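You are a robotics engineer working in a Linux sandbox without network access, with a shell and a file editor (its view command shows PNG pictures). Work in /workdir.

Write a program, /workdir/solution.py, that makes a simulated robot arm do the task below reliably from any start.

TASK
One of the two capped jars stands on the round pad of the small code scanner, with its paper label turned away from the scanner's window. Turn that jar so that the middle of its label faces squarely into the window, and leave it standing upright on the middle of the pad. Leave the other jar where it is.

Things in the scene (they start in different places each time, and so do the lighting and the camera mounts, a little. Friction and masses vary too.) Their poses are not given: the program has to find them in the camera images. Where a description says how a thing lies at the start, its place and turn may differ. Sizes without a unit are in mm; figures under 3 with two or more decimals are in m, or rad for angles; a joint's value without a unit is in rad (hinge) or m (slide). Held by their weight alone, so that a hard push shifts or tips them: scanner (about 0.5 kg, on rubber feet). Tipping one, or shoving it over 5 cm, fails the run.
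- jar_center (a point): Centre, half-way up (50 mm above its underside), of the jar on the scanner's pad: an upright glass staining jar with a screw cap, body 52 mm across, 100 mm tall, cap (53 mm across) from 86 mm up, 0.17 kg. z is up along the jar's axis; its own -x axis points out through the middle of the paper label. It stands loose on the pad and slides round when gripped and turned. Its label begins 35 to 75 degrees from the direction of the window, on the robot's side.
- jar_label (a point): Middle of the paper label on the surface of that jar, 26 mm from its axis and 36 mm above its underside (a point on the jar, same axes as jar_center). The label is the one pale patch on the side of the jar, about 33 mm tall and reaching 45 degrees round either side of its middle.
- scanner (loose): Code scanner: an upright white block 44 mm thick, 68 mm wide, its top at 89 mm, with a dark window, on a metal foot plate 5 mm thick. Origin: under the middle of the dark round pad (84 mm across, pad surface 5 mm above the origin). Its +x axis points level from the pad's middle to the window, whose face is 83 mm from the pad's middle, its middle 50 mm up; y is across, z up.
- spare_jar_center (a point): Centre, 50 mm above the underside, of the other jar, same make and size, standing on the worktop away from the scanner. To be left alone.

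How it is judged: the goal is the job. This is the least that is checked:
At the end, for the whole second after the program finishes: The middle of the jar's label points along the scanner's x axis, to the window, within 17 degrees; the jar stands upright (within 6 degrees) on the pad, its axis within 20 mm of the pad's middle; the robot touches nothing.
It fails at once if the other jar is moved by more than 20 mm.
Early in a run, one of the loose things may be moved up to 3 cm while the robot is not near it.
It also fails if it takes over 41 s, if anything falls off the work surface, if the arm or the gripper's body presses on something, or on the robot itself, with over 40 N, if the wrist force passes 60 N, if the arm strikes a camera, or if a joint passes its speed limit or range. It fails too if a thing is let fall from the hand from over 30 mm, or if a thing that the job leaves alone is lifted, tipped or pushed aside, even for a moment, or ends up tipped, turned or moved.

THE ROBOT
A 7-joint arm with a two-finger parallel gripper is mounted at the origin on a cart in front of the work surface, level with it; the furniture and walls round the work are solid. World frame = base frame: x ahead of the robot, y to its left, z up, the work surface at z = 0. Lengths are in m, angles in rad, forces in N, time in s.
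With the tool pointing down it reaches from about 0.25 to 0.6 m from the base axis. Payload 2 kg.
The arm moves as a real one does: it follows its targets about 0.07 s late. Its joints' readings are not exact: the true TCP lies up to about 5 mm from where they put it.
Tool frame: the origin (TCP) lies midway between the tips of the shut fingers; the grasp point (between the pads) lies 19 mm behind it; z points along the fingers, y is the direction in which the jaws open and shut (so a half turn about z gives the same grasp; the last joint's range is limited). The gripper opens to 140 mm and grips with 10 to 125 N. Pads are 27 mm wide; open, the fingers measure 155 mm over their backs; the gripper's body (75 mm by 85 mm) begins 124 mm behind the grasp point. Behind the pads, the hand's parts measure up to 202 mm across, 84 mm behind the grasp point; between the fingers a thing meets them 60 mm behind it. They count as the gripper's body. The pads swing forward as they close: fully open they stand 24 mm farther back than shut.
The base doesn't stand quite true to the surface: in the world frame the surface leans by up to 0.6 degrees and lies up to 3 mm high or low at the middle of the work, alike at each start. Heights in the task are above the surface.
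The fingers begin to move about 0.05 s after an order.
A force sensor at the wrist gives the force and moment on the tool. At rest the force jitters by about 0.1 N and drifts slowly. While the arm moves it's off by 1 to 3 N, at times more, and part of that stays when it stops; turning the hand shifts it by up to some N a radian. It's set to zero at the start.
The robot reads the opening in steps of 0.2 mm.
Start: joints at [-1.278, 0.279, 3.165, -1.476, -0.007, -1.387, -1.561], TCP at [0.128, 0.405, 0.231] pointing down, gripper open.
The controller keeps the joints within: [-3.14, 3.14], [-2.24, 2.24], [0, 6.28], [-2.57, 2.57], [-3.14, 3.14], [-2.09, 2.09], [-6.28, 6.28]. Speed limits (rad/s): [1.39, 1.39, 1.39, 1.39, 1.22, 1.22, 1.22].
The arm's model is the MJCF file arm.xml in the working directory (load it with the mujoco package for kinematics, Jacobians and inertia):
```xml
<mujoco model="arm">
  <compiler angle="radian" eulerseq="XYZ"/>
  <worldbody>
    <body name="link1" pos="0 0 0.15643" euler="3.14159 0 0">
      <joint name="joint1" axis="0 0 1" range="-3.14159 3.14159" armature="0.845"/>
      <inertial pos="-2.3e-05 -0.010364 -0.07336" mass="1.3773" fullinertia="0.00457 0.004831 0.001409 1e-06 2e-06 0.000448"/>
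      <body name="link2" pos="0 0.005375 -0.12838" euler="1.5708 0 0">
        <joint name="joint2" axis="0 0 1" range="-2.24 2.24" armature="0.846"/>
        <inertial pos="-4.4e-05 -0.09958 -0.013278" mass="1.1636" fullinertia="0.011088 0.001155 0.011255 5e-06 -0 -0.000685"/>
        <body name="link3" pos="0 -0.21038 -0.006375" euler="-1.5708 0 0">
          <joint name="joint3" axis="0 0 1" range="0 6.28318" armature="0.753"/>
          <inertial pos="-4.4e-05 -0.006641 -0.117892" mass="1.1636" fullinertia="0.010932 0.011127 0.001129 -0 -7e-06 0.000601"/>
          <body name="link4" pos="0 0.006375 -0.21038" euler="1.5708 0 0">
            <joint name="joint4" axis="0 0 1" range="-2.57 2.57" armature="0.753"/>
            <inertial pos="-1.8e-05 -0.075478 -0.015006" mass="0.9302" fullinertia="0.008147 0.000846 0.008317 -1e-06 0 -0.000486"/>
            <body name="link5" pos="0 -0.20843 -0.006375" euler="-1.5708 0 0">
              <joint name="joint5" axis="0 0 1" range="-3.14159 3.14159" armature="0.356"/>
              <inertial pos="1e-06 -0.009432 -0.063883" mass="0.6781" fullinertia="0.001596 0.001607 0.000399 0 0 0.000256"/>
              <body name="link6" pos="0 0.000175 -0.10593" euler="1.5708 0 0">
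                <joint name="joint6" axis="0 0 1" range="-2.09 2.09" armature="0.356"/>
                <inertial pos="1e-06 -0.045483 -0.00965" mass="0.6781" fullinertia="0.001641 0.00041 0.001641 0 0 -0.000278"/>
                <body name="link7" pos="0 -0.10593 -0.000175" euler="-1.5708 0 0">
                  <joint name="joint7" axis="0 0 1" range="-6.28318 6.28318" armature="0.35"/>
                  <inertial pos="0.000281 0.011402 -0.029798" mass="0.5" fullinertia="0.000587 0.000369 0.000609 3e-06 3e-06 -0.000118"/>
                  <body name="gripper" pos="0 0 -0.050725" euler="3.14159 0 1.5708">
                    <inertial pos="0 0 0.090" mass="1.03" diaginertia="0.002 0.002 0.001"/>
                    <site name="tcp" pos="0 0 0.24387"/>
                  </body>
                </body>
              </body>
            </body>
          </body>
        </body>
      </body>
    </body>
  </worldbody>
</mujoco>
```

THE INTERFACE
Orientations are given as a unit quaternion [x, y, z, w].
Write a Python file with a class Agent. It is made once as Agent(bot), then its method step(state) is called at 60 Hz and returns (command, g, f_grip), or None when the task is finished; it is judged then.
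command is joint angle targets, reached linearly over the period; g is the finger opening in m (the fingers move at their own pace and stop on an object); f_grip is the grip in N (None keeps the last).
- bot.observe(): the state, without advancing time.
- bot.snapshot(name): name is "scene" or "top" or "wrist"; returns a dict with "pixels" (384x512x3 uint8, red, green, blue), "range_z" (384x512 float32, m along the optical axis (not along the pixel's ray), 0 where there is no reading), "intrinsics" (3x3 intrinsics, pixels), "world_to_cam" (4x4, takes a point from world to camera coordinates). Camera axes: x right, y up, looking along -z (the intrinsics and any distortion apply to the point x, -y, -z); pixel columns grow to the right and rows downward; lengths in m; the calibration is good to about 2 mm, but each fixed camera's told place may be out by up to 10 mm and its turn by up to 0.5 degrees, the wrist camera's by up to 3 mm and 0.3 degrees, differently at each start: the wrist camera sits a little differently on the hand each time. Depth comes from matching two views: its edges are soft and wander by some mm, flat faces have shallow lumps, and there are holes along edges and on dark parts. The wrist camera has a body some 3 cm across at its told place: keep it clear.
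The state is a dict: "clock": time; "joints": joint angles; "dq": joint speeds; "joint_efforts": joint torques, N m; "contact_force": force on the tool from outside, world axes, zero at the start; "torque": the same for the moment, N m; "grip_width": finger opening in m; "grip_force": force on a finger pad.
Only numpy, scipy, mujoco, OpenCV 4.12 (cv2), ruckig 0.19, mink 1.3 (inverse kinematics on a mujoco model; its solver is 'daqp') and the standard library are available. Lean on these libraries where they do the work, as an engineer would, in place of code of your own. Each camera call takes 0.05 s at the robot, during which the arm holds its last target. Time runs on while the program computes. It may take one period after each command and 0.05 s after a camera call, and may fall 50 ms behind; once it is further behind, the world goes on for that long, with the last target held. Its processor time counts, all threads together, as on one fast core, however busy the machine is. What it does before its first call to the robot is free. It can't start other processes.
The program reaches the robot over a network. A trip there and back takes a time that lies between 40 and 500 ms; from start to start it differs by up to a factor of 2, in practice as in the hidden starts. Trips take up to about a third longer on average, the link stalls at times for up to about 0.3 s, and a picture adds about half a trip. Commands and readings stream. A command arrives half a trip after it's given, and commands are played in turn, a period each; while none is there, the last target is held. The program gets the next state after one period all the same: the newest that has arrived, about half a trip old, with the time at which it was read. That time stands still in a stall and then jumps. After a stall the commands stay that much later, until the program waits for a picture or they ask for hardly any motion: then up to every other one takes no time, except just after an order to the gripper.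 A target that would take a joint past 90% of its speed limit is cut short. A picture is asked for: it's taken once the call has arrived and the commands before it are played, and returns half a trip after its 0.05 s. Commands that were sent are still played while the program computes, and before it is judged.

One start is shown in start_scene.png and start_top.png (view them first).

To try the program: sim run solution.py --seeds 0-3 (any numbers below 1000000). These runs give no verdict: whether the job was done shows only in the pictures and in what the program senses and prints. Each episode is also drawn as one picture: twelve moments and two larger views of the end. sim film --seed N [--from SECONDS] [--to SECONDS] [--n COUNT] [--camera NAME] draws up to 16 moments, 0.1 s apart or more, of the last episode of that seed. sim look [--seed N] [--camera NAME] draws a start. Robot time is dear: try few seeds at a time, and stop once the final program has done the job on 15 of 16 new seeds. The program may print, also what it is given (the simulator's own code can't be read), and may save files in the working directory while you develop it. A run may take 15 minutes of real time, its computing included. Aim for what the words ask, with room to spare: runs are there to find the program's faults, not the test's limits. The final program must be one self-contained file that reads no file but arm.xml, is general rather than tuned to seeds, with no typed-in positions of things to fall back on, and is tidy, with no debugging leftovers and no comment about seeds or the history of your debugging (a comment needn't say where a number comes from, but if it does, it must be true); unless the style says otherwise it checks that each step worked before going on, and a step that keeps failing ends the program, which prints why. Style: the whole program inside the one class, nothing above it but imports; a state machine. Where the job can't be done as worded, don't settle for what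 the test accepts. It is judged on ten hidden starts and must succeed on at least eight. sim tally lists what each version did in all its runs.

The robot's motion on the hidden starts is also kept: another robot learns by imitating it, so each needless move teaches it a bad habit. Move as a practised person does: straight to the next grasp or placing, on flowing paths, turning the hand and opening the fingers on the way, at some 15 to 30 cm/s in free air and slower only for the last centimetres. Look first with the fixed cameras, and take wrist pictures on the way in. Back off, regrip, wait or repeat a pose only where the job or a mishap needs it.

View /workdir/start_scene.png

View /workdir/start_top.png

```bash
cd /workdir; ls -la; sim --help; nproc; python -V
```

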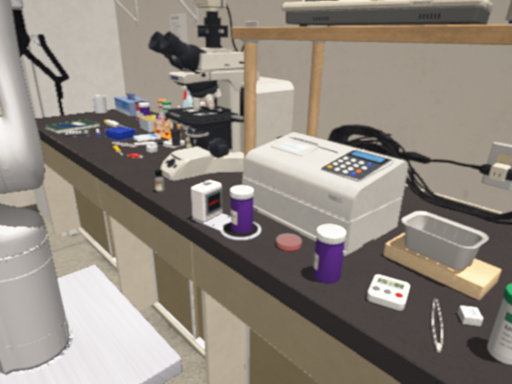

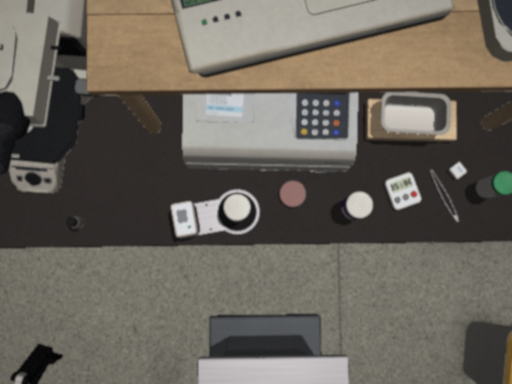

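```text
total 504
drwxr-xr-x  3 agent agent   4096 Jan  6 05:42 .
drwxr-xr-x 23 root  root    4096 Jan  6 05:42 ..
-rw-r--r--  1 agent agent   2527 Jan  1  1970 arm.xml
drwxr-xr-x  2 agent agent   4096 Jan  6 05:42 pics
-rw-r--r--  1 agent agent 254984 Jan  1  1970 start_scene.png
-rw-r--r--  1 agent agent 240951 Jan  1  1970 start_top.png
usage: sim [-h] {run,look,film,tally} ...

positional arguments:
  {run,look,film,tally}

options:
  -h, --help            show this help message and exit
4
Python 3.13.15
```

```bash
cd /workdir; sim run --help; sim look --help; sim film --help; ls pics; for s in 1 2 3 4 5 6; do sim look --seed $s; done
```

```text
usage: sim run [-h] [--seeds SEEDS] [--film] program

positional arguments:
  program

options:
  -h, --help     show this help message and exit
  --seeds SEEDS
  --film
usage: sim look [-h] [--seed SEED] [--camera CAMERA]

options:
  -h, --help       show this help message and exit
  --seed SEED
  --camera CAMERA
usage: sim film [-h] [--seed SEED] [--from START] [--to STOP] [--n N]
                [--camera CAMERA]

options:
  -h, --help       show this help message and exit
  --seed SEED
  --from START
  --to STOP
  --n N
  --camera CAMERA
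picture: /workdir/pics/look_1.png
picture: /workdir/pics/look_2.png
picture: /workdir/pics/look_3.png
picture: /workdir/pics/look_4.png
picture: /workdir/pics/look_5.png
picture: /workdir/pics/look_6.png
```

```bash
cd /workdir; cat > probe.py <<'E'
import numpy as np, pickle, time, os
class Agent:
    def __init__(s,bot):
        s.bot=bot
    def step(s,st):
        d={'st':st}
        for n in ('top','scene','wrist'):
            d[n]=s.bot.snapshot(n); print(n,s.bot.observe()['clock'])
        print(st)
        k=len(os.listdir('data'))
        pickle.dump(d,open(f'data/p{k}_{os.getpid()}.pkl','wb'))
        print(k,os.getpid())
        return None
E
mkdir -p data; sim run probe.py --seeds 0-3; ls data
python -c "
import cv2,numpy as np
I=[cv2.imread(f'pics/look_{i}.png') for i in range(1,7)]
print(I[0].shape)
cv2.imwrite('m.png',np.vstack([np.hstack(I[:3]),np.hstack(I[3:])]))"
```

View /workdir/m.png

```text
seed 0: ran (2.18 s)
  peaks (forces smoothed over 0.04 s; joint_speed as a share of its limit): {'wrist_N': 0.02, 'joint_speed': 0.0}
  printed:
    top 0.2
    scene 0.5083
    wrist 0.775
    {'clock': 0.0, 'joints': array([-1.27810243,  0.27860088,  3.16510461, -1.47639806, -0.00659774,
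           -1.38670473, -1.56109558]), 'dq': array([-0.00306025, -0.0017499 , -0.00285691,  0.00035659,  0.00165884,
            0.00445823,  0.00037921]), 'joint_efforts': array([ 3.50796504e-02, -1.45935264e+01, -4.76728740e-03,  9.24630844e+00,
            2.48607647e-02,  9.39670578e-02,  3.05847785e-02]), 'contact_force': array([0., 0., 0.]), 'torque': array([-0.00277708, -0.00179632, -0.00417716]), 'grip_force': 0.0, 'grip_width': 0.140104}
    3 963
seed 1: ran (2.02 s)
  peaks (forces smoothed over 0.04 s; joint_speed as a share of its limit): {'wrist_N': 0.02, 'joint_speed': 0.0}
  printed:
    top 0.175
    scene 0.375
    wrist 0.6583
    {'clock': 0.0, 'joints': array([-1.27809959,  0.27860348,  3.16510065, -1.47640089, -0.00659694,
           -1.38669721, -1.5611012 ]), 'dq': array([-0.00258777, -0.00054995,  0.00330761,  0.0031518 ,  0.00206442,
            0.00200565,  0.0013049 ]), 'joint_efforts': array([ 3.96355453e-02, -1.45596262e+01,  1.15297674e-02,  9.28666281e+00,
            5.50586192e-02,  1.06987104e-01,  3.00539928e-02]), 'contact_force': array([0., 0., 0.]), 'torque': array([ 0.00412207, -0.0094311 ,  0.00279029]), 'grip_force': 0.0, 'grip_width': 0.140104}
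    2 967
seed 2: ran (1.95 s)
  peaks (forces smoothed over 0.04 s; joint_speed as a share of its limit): {'wrist_N': 0.02, 'joint_speed': 0.0}
  printed:
    top 0.225
    scene 0.425
    wrist 0.6083
    {'clock': 0.0, 'joints': array([-1.27809577,  0.27860358,  3.16510248, -1.47639832, -0.00660003,
           -1.38669493, -1.5610993 ]), 'dq': array([ 0.002185  ,  0.00073921,  0.00175535, -0.00199897,  0.00166556,
            0.000357  ,  0.00030612]), 'joint_efforts': array([ 3.44680781e-02, -1.45907428e+01, -3.91367395e-02,  9.24593866e+00,
            3.41480821e-02,  9.62678151e-02, -6.08363115e-03]), 'contact_force': array([0., 0., 0.]), 'torque': array([ 0.00103813,  0.00541598, -0.00294975]), 'grip_force': 0.0, 'grip_width': 0.140104}
    1 969
seed 3: ran (1.92 s)
  peaks (forces smoothed over 0.04 s; joint_speed as a share of its limit): {'wrist_N': 0.02, 'joint_speed': 0.0}
  printed:
    top 0.15
    scene 0.3583
    wrist 0.5667
    {'clock': 0.0, 'joints': array([-1.27809852,  0.27860307,  3.16509964, -1.47639865, -0.00659311,
           -1.38669871, -1.56109841]), 'dq': array([ 0.00049842,  0.00137691, -0.00081861, -0.00124667,  0.00010016,
           -0.00241289, -0.00011524]), 'joint_efforts': array([  0.0688856 , -14.57626621,  -0.02143783,   9.21497923,
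             0.03326674,   0.11594433,   0.03712911]), 'contact_force': array([0., 0., 0.]), 'torque': array([-0.00274341, -0.00381384, -0.00583202]), 'grip_force': 0.0, 'grip_width': 0.140104}
    0 970
4 run
p0_970.pkl
p1_969.pkl
p2_967.pkl
p3_963.pkl
(384, 512, 3)
```

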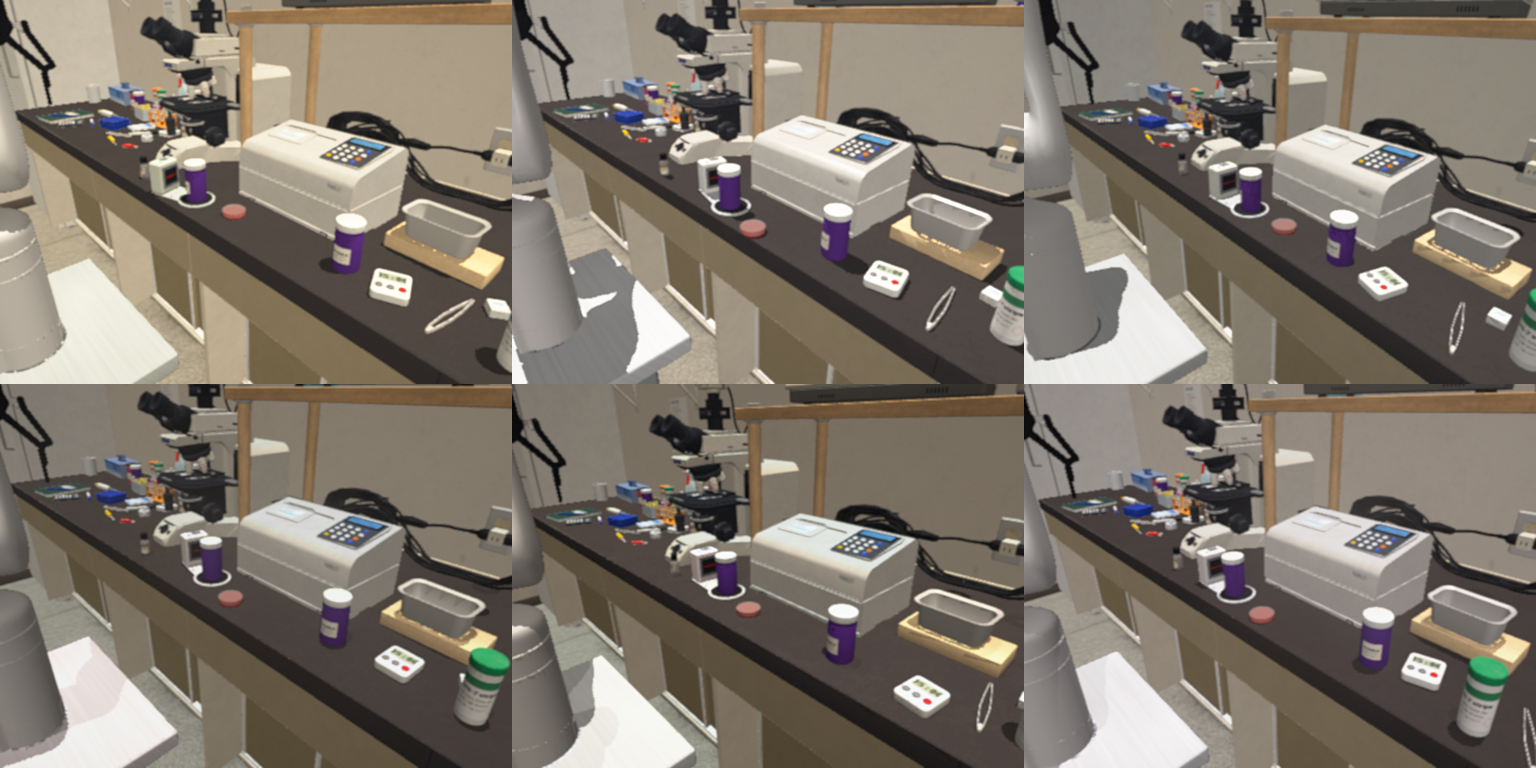

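```bash
cd /workdir; cat > v.py <<'E'
import pickle,glob,numpy as np,cv2,mujoco
np.set_printoptions(precision=4,suppress=True)
m=mujoco.MjModel.from_xml_path('arm.xml');dd=mujoco.MjData(m)
def cloud(s):
    K=s['intrinsics'];z=s['range_z'];v,u=np.mgrid[:384,:512]
    P=np.stack([(u-K[0,2])/K[0,0]*z,-(v-K[1,2])/K[1,1]*z,-z],-1)
    T=np.linalg.inv(s['world_to_cam']);return P@T[:3,:3].T+T[:3,3]
if __name__=='__main__':
  rows=[]
  for f in sorted(glob.glob('data/p*'))[::-1]:
    d=pickle.load(open(f,'rb'))
    dd.qpos[:]=d['st']['joints'];mujoco.mj_kinematics(m,dd)
    T=np.eye(4);T[:3,:3]=dd.site_xmat[0].reshape(3,3);T[:3,3]=dd.site_xpos[0]
    print(f,d['top'].keys());print(T)
    print('cam in tool\n',np.linalg.inv(T)@np.linalg.inv(d['wrist']['world_to_cam']))
    for n in ('top','scene','wrist'): print(n,d[n]['intrinsics'].ravel(),np.linalg.inv(d[n]['world_to_cam'])[:3,3])
    P=cloud(d['top']);h=cv2.applyColorMap(np.clip((P[...,2]+.02)/.2*255,0,255).astype('u1'),cv2.COLORMAP_TURBO);h[d['top']['range_z']==0]=0
    rows.append(np.hstack([d['top']['pixels'][...,::-1],h,d['wrist']['pixels'][...,::-1]]))
  cv2.imwrite('m.png',np.vstack(rows))
E
python v.py
```

View /workdir/m.png

```text
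data/p3_963.pkl dict_keys(['pixels', 'range_z', 'intrinsics', 'world_to_cam'])
[[ 0.302   0.9533 -0.      0.1284]
 [ 0.9533 -0.302  -0.      0.4051]
 [-0.     -0.     -1.      0.2312]
 [ 0.      0.      0.      1.    ]]
cam in tool
 [[-0.0005 -0.99   -0.1412 -0.0474]
 [-1.      0.0007 -0.0011  0.0008]
 [ 0.0012  0.1412 -0.99   -0.2368]
 [ 0.      0.      0.      1.    ]]
top [644.7449   0.     256.6397   0.     644.7449 195.1188   0.       0.
   1.    ] [0.3904 0.0735 1.3751]
scene [376.9707   0.     250.9511   0.     376.9707 196.4383   0.       0.
   1.    ] [-0.0474 -0.5332  0.422 ]
wrist [341.1489   0.     255.2857   0.     341.1489 190.8751   0.       0.
   1.    ] [0.1149 0.3597 0.468 ]
data/p2_967.pkl dict_keys(['pixels', 'range_z', 'intrinsics', 'world_to_cam'])
[[ 0.302   0.9533 -0.      0.1284]
 [ 0.9533 -0.302  -0.      0.4052]
 [-0.     -0.     -1.      0.2312]
 [ 0.      0.      0.      1.    ]]
cam in tool
 [[-0.0005 -0.99   -0.1412 -0.0474]
 [-1.      0.0007 -0.0011  0.0008]
 [ 0.0012  0.1411 -0.99   -0.2368]
 [ 0.      0.      0.      1.    ]]
top [644.7449   0.     256.6397   0.     644.7449 195.1188   0.       0.
   1.    ] [0.3852 0.0643 1.3675]
scene [376.9707   0.     250.9511   0.     376.9707 196.4383   0.       0.
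   1.    ] [-0.0295 -0.5137  0.4205]
wrist [341.1489   0.     255.2857   0.     341.1489 190.8751   0.       0.
   1.    ] [0.1149 0.3597 0.468 ]
data/p1_969.pkl dict_keys(['pixels', 'range_z', 'intrinsics', 'world_to_cam'])
[[ 0.302   0.9533 -0.      0.1284]
 [ 0.9533 -0.302  -0.      0.4052]
 [-0.     -0.     -1.      0.2312]
 [ 0.      0.      0.      1.    ]]
cam in tool
 [[-0.0005 -0.99   -0.1411 -0.0474]
 [-1.      0.0007 -0.0011  0.0008]
 [ 0.0012  0.1411 -0.99   -0.2368]
 [ 0.      0.      0.      1.    ]]
top [644.7449   0.     256.6397   0.     644.7449 195.1188   0.       0.
   1.    ] [0.3752 0.0551 1.401 ]
scene [376.9707   0.     250.9511   0.     376.9707 196.4383   0.       0.
   1.    ] [-0.0533 -0.5303  0.4266]
wrist [341.1489   0.     255.2857   0.     341.1489 190.8751   0.       0.
   1.    ] [0.1148 0.3597 0.468 ]
data/p0_970.pkl dict_keys(['pixels', 'range_z', 'intrinsics', 'world_to_cam'])
[[ 0.302   0.9533 -0.      0.1284]
 [ 0.9533 -0.302  -0.      0.4052]
 [-0.     -0.     -1.      0.2312]
 [ 0.      0.      0.      1.    ]]
cam in tool
 [[-0.0005 -0.99   -0.1411 -0.0474]
 [-1.      0.0007 -0.0011  0.0008]
 [ 0.0012  0.1411 -0.99   -0.2368]
 [ 0.      0.      0.      1.    ]]
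top [644.7449   0.     256.6397   0.     644.7449 195.1188   0.       0.
   1.    ] [0.39   0.0549 1.3949]
scene [376.9707   0.     250.9511   0.     376.9707 196.4383   0.       0.
   1.    ] [-0.0425 -0.5176  0.431 ]
wrist [341.1489   0.     255.2857   0.     341.1489 190.8751   0.       0.
   1.    ] [0.1149 0.3597 0.468 ]
```

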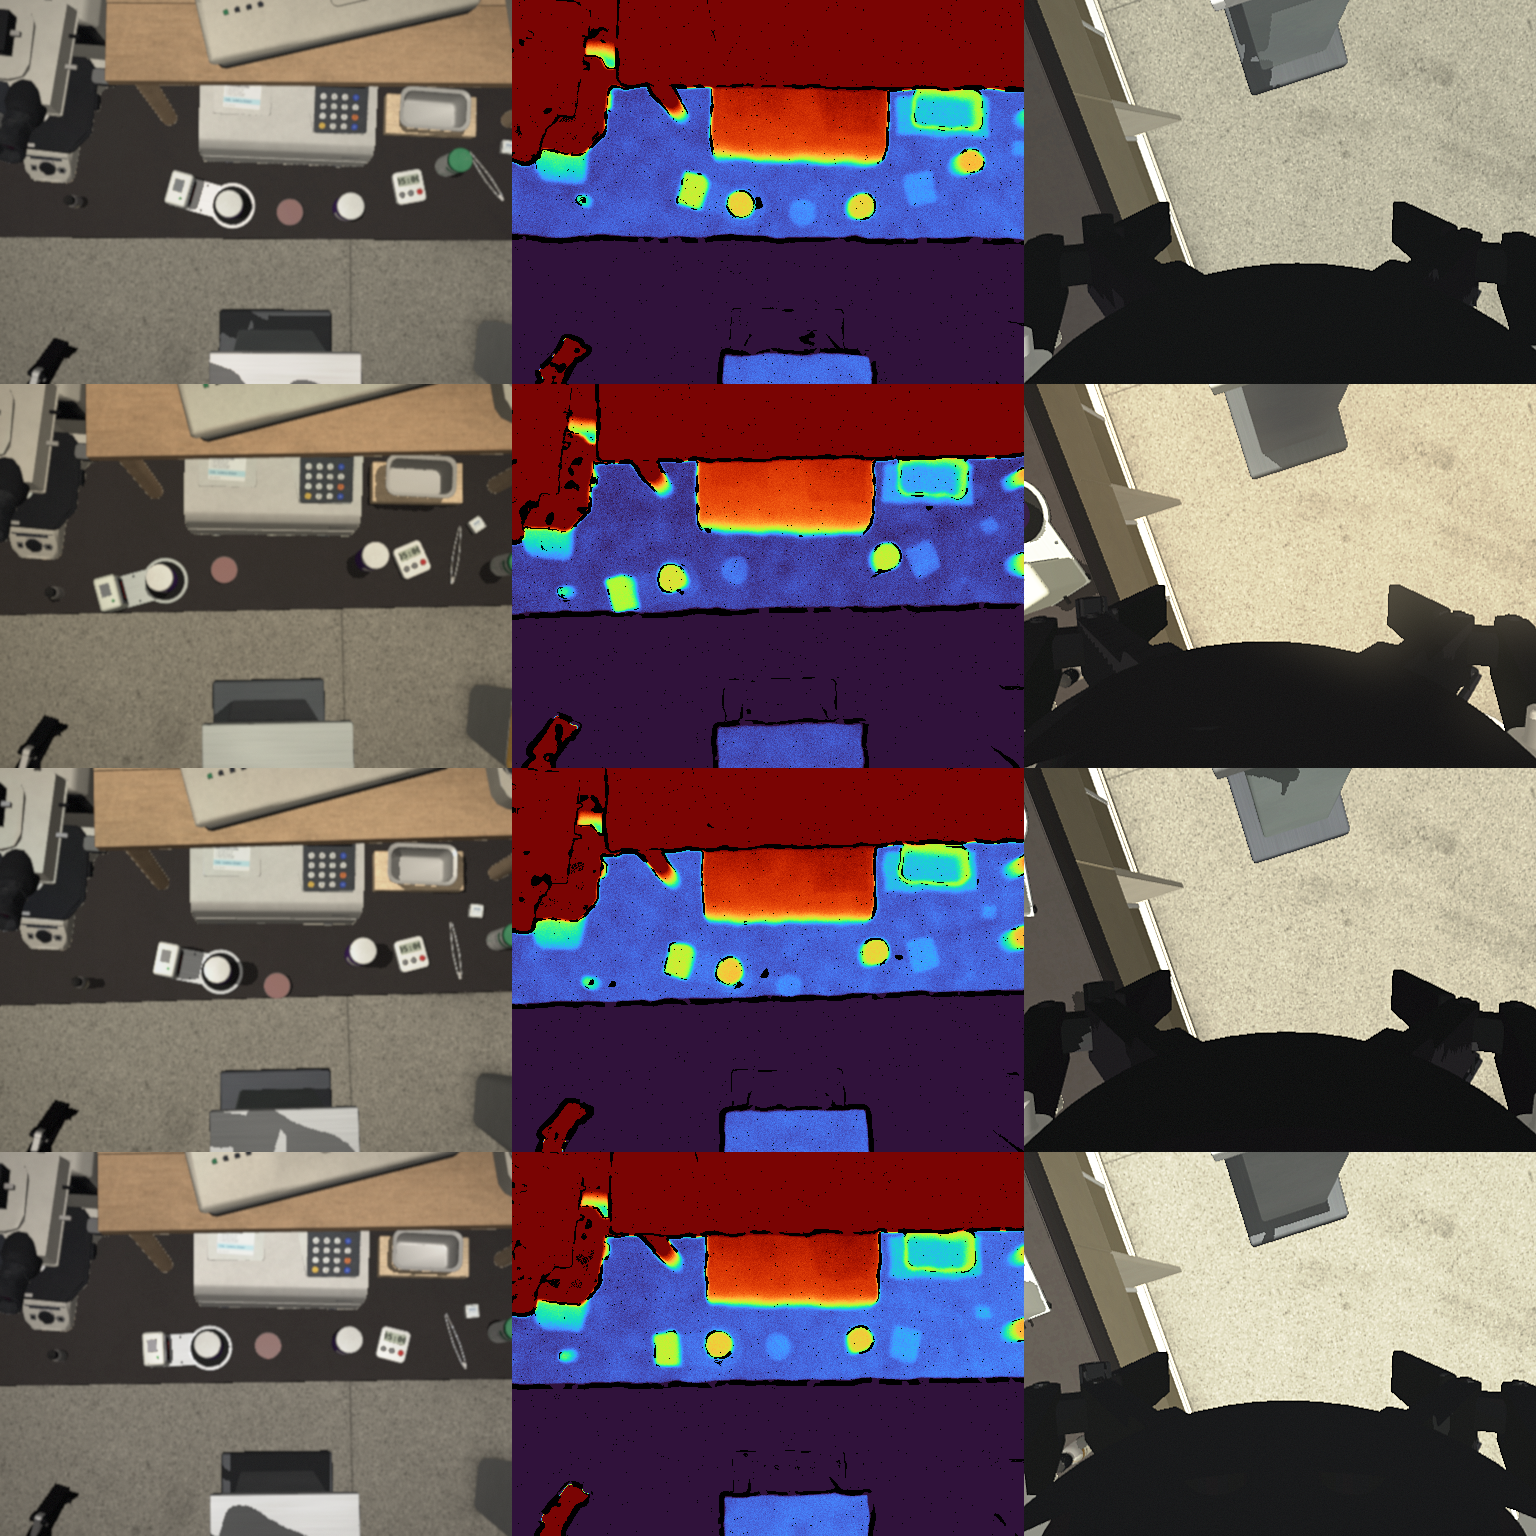

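```bash
cd /workdir; cat > v2.py <<'E'
from v import *
rows=[]
for f in sorted(glob.glob('data/p*'))[::-1]:
    d=pickle.load(open(f,'rb'))
    P=np.vstack([cloud(d[n])[d[n]['range_z']>0] for n in('top','scene')])
    C=np.vstack([d[n]['pixels'][d[n]['range_z']>0] for n in('top','scene')])
    s=800
    im=np.zeros((560,800,3),'u1');im2=im.copy()
    o=np.argsort(P[:,2]);P=P[o];C=C[o]
    r=((.8-P[:,0])*s).astype(int);c=((.6-P[:,1])*s).astype(int);k=(r>=0)&(r<559)&(c>=0)&(c<799)&(P[:,2]>-.05)
    col=cv2.applyColorMap(np.clip(P[:,2]/.6*255,0,255).astype('u1')[:,None],cv2.COLORMAP_TURBO)[:,0]
    for a in(0,1):
      for b in (0,1): im[r[k]+a,c[k]+b]=col[k]
    for x in np.arange(.1,.8,.1): cv2.line(im,(0,int((.8-x)*s)),(800,int((.8-x)*s)),(90,90,90));cv2.putText(im,f'{x:.1f}',(0,int((.8-x)*s)),0,.4,(255,255,255))
    for y in np.arange(-.4,.6,.1): cv2.line(im,(int((.6-y)*s),0),(int((.6-y)*s),800),(90,90,90));cv2.putText(im,f'{y:.1f}',(int((.6-y)*s),550),0,.4,(255,255,255))
    rows.append(im)
    P=cloud(d['top'])[d['top']['range_z']>0]
    k=(P[:,2]>.3)&(abs(P[:,1])<.2)&(P[:,0]>.3);print('shelf',np.percentile(P[k,0],.5),np.median(P[k&(P[:,0]<.6),2]))
    k=(P[:,2]>.12)&(P[:,2]<.2)&(abs(P[:,1])<.1)&(P[:,0]>.3);print('instr',np.percentile(P[k,0],.5),np.median(P[k,2]))
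cv2.imwrite('m.png',np.vstack([np.hstack(rows[:2]),np.hstack(rows[2:])]))
E
python v2.py; for s in 7 8 9 10 11 12 13 14 15 16 17 18; do sim look --seed $s --camera top; done >/dev/null; ls pics
python -c "
import cv2,numpy as np,glob
I=[cv2.imread(glob.glob(f'pics/look_{i}[._]*')[0])[60:280] for i in range(7,19)]
cv2.imwrite('m2.png',np.vstack([np.hstack(I[i:i+3]) for i in range(0,12,3)]))"
```

View /workdir/m.png

View /workdir/m2.png

```text
shelf 0.6210972200110932 nan
instr 0.557694456899853 0.15692357271546709
shelf 0.6099747922625749 nan
instr 0.5462524773610681 0.14937169601920441
shelf 0.6231521980281736 nan
instr 0.5582474567685701 0.15907181067710918
shelf 0.6169173373759277 nan
instr 0.5508404145269156 0.15897879091276734
look_1.png
look_10.png
look_11.png
look_12.png
look_13.png
look_14.png
look_15.png
look_16.png
look_17.png
look_18.png
look_2.png
look_3.png
look_4.png
look_5.png
look_6.png
look_7.png
look_8.png
look_9.png
numpy/_core/fromnumeric.py:3860: RuntimeWarning: Mean of empty slice.
  return _methods._mean(a, axis=axis, dtype=dtype,
numpy/_core/_methods.py:144: RuntimeWarning: invalid value encountered in scalar divide
  ret = ret.dtype.type(ret / rcount)
```

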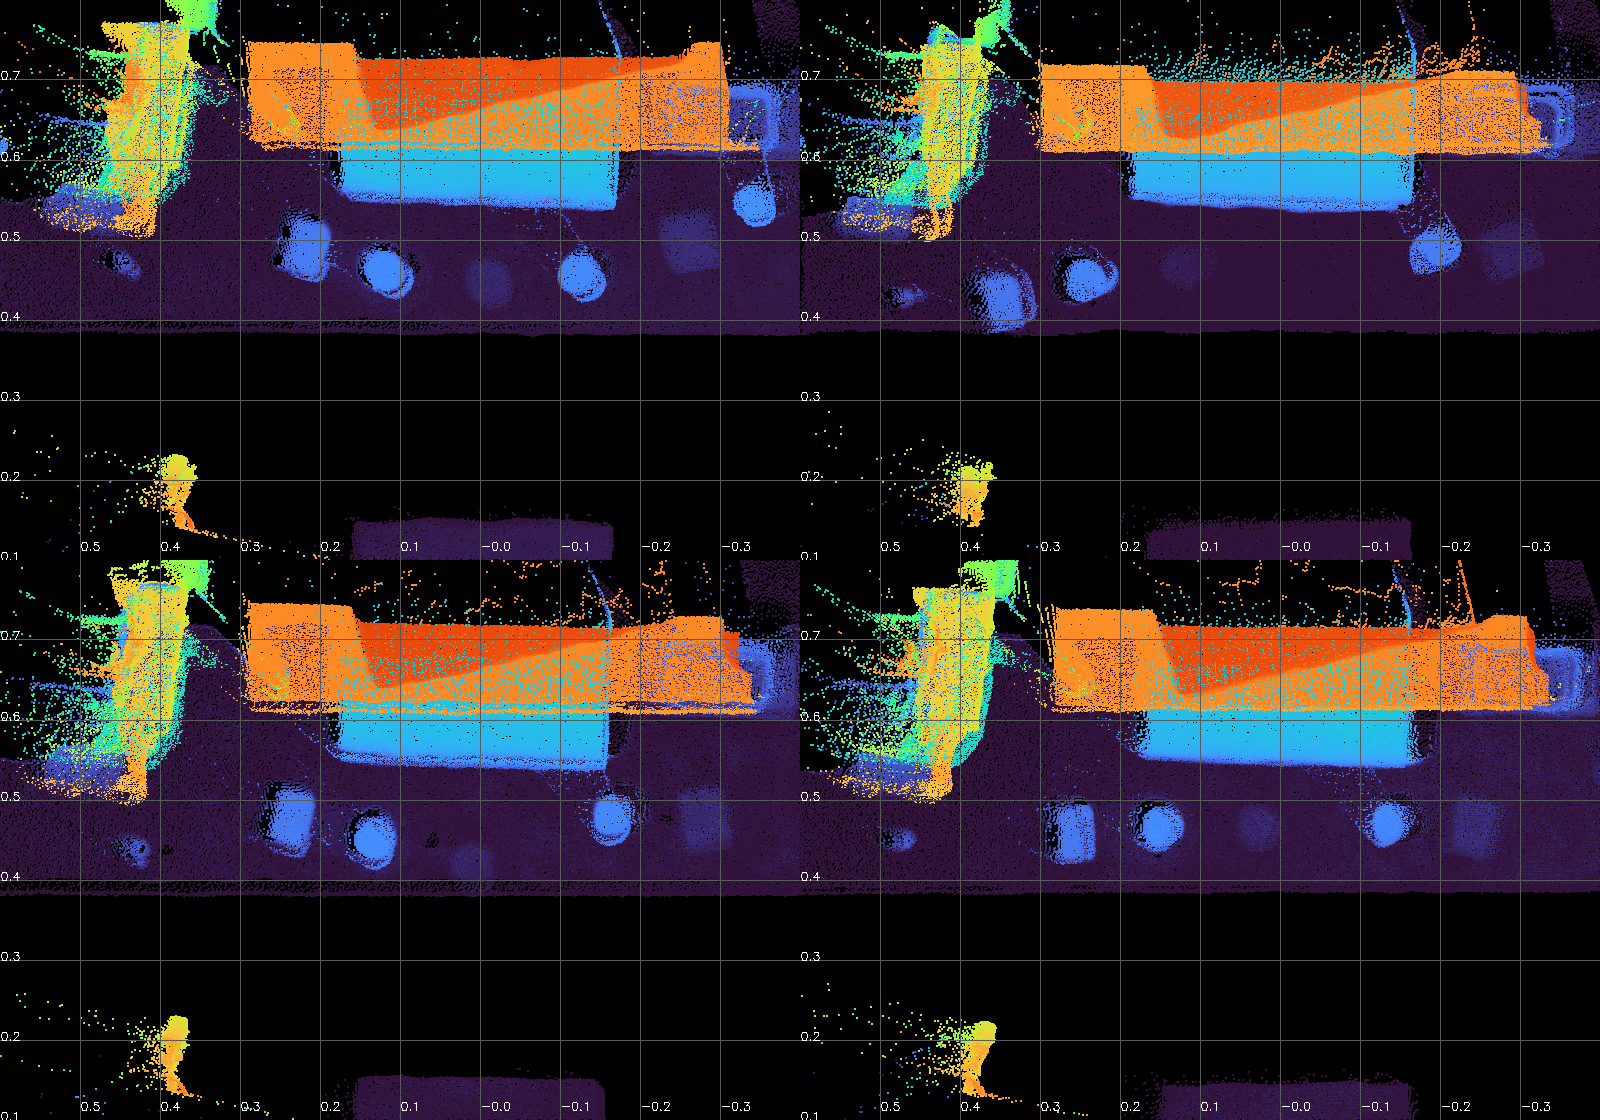

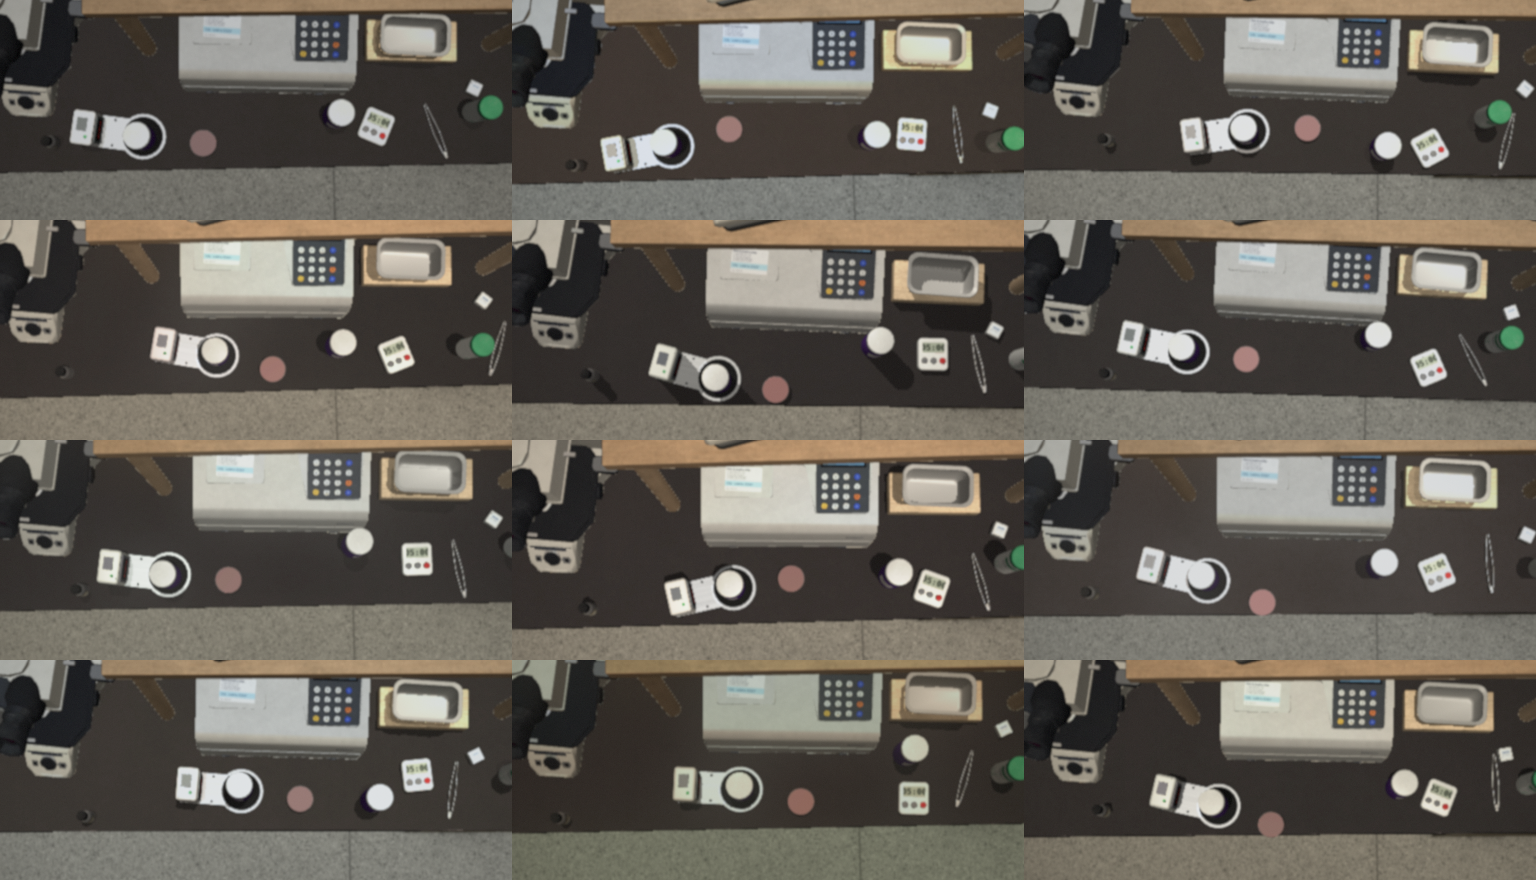

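```bash
cd /workdir; cat > probe2.py <<'E'
import numpy as np, pickle, os, time, cv2, mujoco, mink
from scipy.spatial.transform import Rotation as Ro, Slerp
from scipy.interpolate import CubicSpline
class Agent:
    def __init__(s,bot):
        s.bot=bot; s.m=mujoco.MjModel.from_xml_path('arm.xml'); s.c=mink.Configuration(s.m)
        s.t=mink.FrameTask('tcp','site',1.,.3); s.p=mink.PostureTask(s.m,1e-3)
        s.g=s.run()
    def step(s,st):
        s.st=st
        return next(s.g,None)
    def cloud(s,sh):
        K=sh['intrinsics'];z=sh['range_z'];v,u=np.mgrid[:384,:512]
        P=np.stack([(u-K[0,2])/K[0,0]*z,-(v-K[1,2])/K[1,1]*z,-z],-1)
        T=np.linalg.inv(sh['world_to_cam']);return P@T[:3,:3].T+T[:3,3]
    def move(s,p,R,g,T):
        s.c.update(s.q);X=s.c.get_transform_frame_to_world('tcp','site');p0=X.translation();sl=Slerp([0,1],Ro.concatenate([Ro.from_matrix(X.rotation().as_matrix()),R]))
        Q=[s.q];U=np.linspace(0,1,13);t0=time.process_time()
        for u in U[1:]:
            s.t.set_target(mink.SE3.from_rotation_and_translation(mink.SO3.from_matrix(sl(u).as_matrix()),p0+(p-p0)*u))
            for i in range(3):
                s.p.set_target(s.c.q);s.c.integrate_inplace(mink.solve_ik(s.c,[s.t,s.p],1.,'daqp',1e-8),1.)
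            Q.append(s.c.q.copy())
        print('ik',time.process_time()-t0,Q[-1].round(2))
        sp=CubicSpline(U,Q)
        for u in np.linspace(0,1,int(T*60)):
            s.q=sp(u**3*(10-15*u+6*u*u)); yield s.q,g,20
    def run(s):
        s.q=s.st['joints'].copy();D={}
        sh=D['top']=s.bot.snapshot('top');P=s.cloud(sh);ok=sh['range_z']>0
        z0=np.median(P[ok&(abs(P[...,2])<.02)&(P[...,0]>.3)][:,2]);h=P[...,2]-z0
        M=cv2.morphologyEx(cv2.medianBlur((ok&(h>.07)&(h<.125)).astype('u1'),3),cv2.MORPH_OPEN,np.ones((7,7),'u1'))
        n,L=cv2.connectedComponents(M);B=[]
        for i in range(1,n):
            p=P[(L==i)&ok];B.append(np.r_[p[:,:2].mean(0),np.median(p[:,2])-z0,len(p)])
        print(z0,np.round(B,3))
        j,b=min(((a,b) for a in B for b in B if a is not b),key=lambda x:abs(np.linalg.norm(x[0][:2]-x[1][:2])-.105)+abs(x[0][2]-.105)+abs(x[1][2]-.089))
        D['jb']=j,b
        def ori(yaw,tilt,az):
            az=np.radians(az)
            return Ro.from_rotvec(np.radians(tilt)*np.array([np.sin(az),-np.cos(az),0]))*Ro.from_euler('xz',[180,yaw],degrees=True)
        mid=np.r_[(j[:2]+b[:2])/2,.05]
        R=ori(25,26,-15);yield from s.move(mid-R.apply([-.05,0,.13]),R,.09,2.)
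        D['a']=s.bot.snapshot('wrist')
        for i in range(40): yield s.q,.09,20
        D['a2']=s.bot.snapshot('wrist')
        R=ori(25,0,0);yield from s.move(np.r_[j[:2],.15],R,.09,1.5)
        D['b']=s.bot.snapshot('wrist')
        R=ori(-25,18,-40);yield from s.move(np.r_[j[:2],.05]-R.apply([-.01,0,.11]),R,.09,1.6)
        D['c']=s.bot.snapshot('wrist')
        D['top2']=s.bot.snapshot('top')
        pickle.dump(D,open(f'data/w{os.getpid()}.pkl','wb'));print(os.getpid())
E
sim run probe2.py --seeds 0-3
python -c "
import cv2,numpy as np,glob,pickle
D=[pickle.load(open(f,'rb')) for f in sorted(glob.glob('data/w*'))]
cv2.imwrite('m.png',np.vstack([np.hstack([d[k]['pixels'][...,::-1] for k in 'abc']) for d in D]))"
```

View /workdir/m.png

```text
seed 0: ran (8.86 s)
  peaks (forces smoothed over 0.04 s; joint_speed as a share of its limit): {'wrist_N': 0.88, 'joint_speed': 0.9}
  printed:
    0.0012372152949706727 [[ 7.68e-01  4.02e-01  9.80e-02  1.97e+02]
     [ 6.89e-01 -3.40e-01  8.00e-02  1.28e+02]
     [ 6.52e-01 -3.63e-01  8.00e-02  5.60e+01]
     [ 5.64e-01  1.55e-01  1.00e-01  1.22e+02]
     [ 5.47e-01 -3.36e-01  1.08e-01  4.70e+02]
     [ 5.57e-01  8.80e-02  1.05e-01  4.90e+01]
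     [ 5.57e-01  7.00e-03  1.04e-01  6.30e+01]
     [ 5.55e-01 -5.20e-02  1.03e-01  3.55e+02]
     [ 5.51e-01 -1.20e-01  1.03e-01  6.20e+01]
     [ 4.92e-01  2.15e-01  8.80e-02  6.57e+02]
     [ 4.63e-01  1.20e-01  1.02e-01  4.95e+02]
     [ 4.58e-01 -1.20e-01  1.00e-01  4.99e+02]]
    ik 0.012002139999999994 [-1.01  0.27  3.54 -1.81  0.35 -0.83 -1.98]
    ik 0.015525198999999934 [-0.46  0.46  3.46 -1.49 -0.15 -1.21 -1.25]
    ik 0.01592143800000001 [-0.99  0.35  3.74 -1.74  0.11 -0.97 -2.5 ]
    1196
seed 1: ran (8.57 s)
  peaks (forces smoothed over 0.04 s; joint_speed as a share of its limit): {'wrist_N': 0.88, 'joint_speed': 0.9}
  printed:
    -0.006528604325995557 [[ 7.52e-01  4.19e-01  9.90e-02  1.82e+02]
     [ 6.37e-01 -4.53e-01  9.80e-02  1.41e+02]
     [ 5.51e-01  1.43e-01  1.03e-01  1.46e+02]
     [ 5.47e-01  7.10e-02  1.01e-01  2.05e+02]
     [ 5.46e-01  2.30e-02  1.02e-01  5.60e+01]
     [ 5.42e-01 -4.10e-02  1.02e-01  3.38e+02]
     [ 4.84e-01 -1.84e-01  9.60e-02  5.37e+02]
     [ 4.66e-01 -4.53e-01  8.90e-02  1.22e+02]
     [ 4.49e-01  2.42e-01  1.03e-01  5.48e+02]
     [ 4.22e-01  3.45e-01  8.90e-02  7.30e+02]]
    ik 0.011931950999999996 [-1.22  0.41  3.49 -1.6   0.33 -1.   -2.2 ]
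    ik 0.01551919700000004 [-0.63  0.53  3.37 -1.37 -0.12 -1.26 -1.53]
    ik 0.011913118000000056 [-1.13  0.49  3.68 -1.52  0.07 -1.12 -2.69]
    1198
seed 2: ran (8.45 s)
  peaks (forces smoothed over 0.04 s; joint_speed as a share of its limit): {'wrist_N': 0.89, 'joint_speed': 0.9}
  printed:
    0.0027166318981068915 [[ 7.69e-01  4.15e-01  1.00e-01  1.14e+02]
     [ 6.96e-01 -3.00e-01  8.20e-02  1.47e+02]
     [ 6.78e-01 -3.61e-01  7.90e-02  5.60e+01]
     [ 6.50e-01 -4.67e-01  9.30e-02  1.36e+02]
     [ 5.62e-01  1.34e-01  1.04e-01  2.70e+02]
     [ 5.58e-01 -3.70e-02  1.04e-01  1.05e+02]
     [ 5.59e-01  7.30e-02  1.06e-01  8.40e+01]
     [ 5.58e-01  4.10e-02  1.04e-01  9.80e+01]
     [ 5.03e-01 -4.55e-01  1.04e-01  2.23e+02]
     [ 4.82e-01 -1.64e-01  9.80e-02  5.10e+02]
     [ 4.78e-01  2.34e-01  8.70e-02  6.56e+02]
     [ 4.51e-01  1.31e-01  1.04e-01  4.98e+02]]
    ik 0.01163761799999996 [-1.05  0.27  3.52 -1.81  0.36 -0.85 -2.04]
    ik 0.02413678100000005 [-0.49  0.44  3.45 -1.52 -0.14 -1.2  -1.29]
    ik 0.011928728999999971 [-1.02  0.34  3.72 -1.75  0.13 -0.98 -2.55]
    1197
seed 3: ran (8.35 s)
  peaks (forces smoothed over 0.04 s; joint_speed as a share of its limit): {'wrist_N': 0.88, 'joint_speed': 0.9}
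  printed:
    0.003458455468799637 [[ 7.60e-01  3.99e-01  9.70e-02  1.75e+02]
     [ 6.87e-01 -3.52e-01  8.30e-02  5.60e+01]
     [ 6.44e-01 -3.72e-01  8.20e-02  1.05e+02]
     [ 6.44e-01 -4.72e-01  8.60e-02  5.20e+01]
     [ 5.56e-01  1.08e-01  1.03e-01  7.00e+01]
     [ 5.53e-01  6.10e-02  1.02e-01  2.40e+02]
     [ 5.47e-01 -1.26e-01  1.03e-01  6.30e+01]
     [ 4.89e-01 -4.57e-01  1.02e-01  2.19e+02]
     [ 4.72e-01 -1.36e-01  1.00e-01  4.65e+02]
     [ 4.59e-01  2.54e-01  8.50e-02  6.15e+02]
     [ 4.66e-01  1.47e-01  1.01e-01  5.01e+02]]
    ik 0.011697245999999994 [-1.08  0.29  3.52 -1.77  0.36 -0.87 -2.07]
    ik 0.007910696999999911 [-0.49  0.48  3.43 -1.45 -0.14 -1.23 -1.32]
    ik 0.01581975000000002 [-1.02  0.39  3.72 -1.69  0.09 -1.01 -2.54]
    1199
seed 0 drawn, picture: /workdir/pics/film_8_0.png
seed 1 drawn, picture: /workdir/pics/film_8_1.png
seed 2 drawn, picture: /workdir/pics/film_8_2.png
seed 3 drawn, picture: /workdir/pics/film_8_3.png
4 run
```

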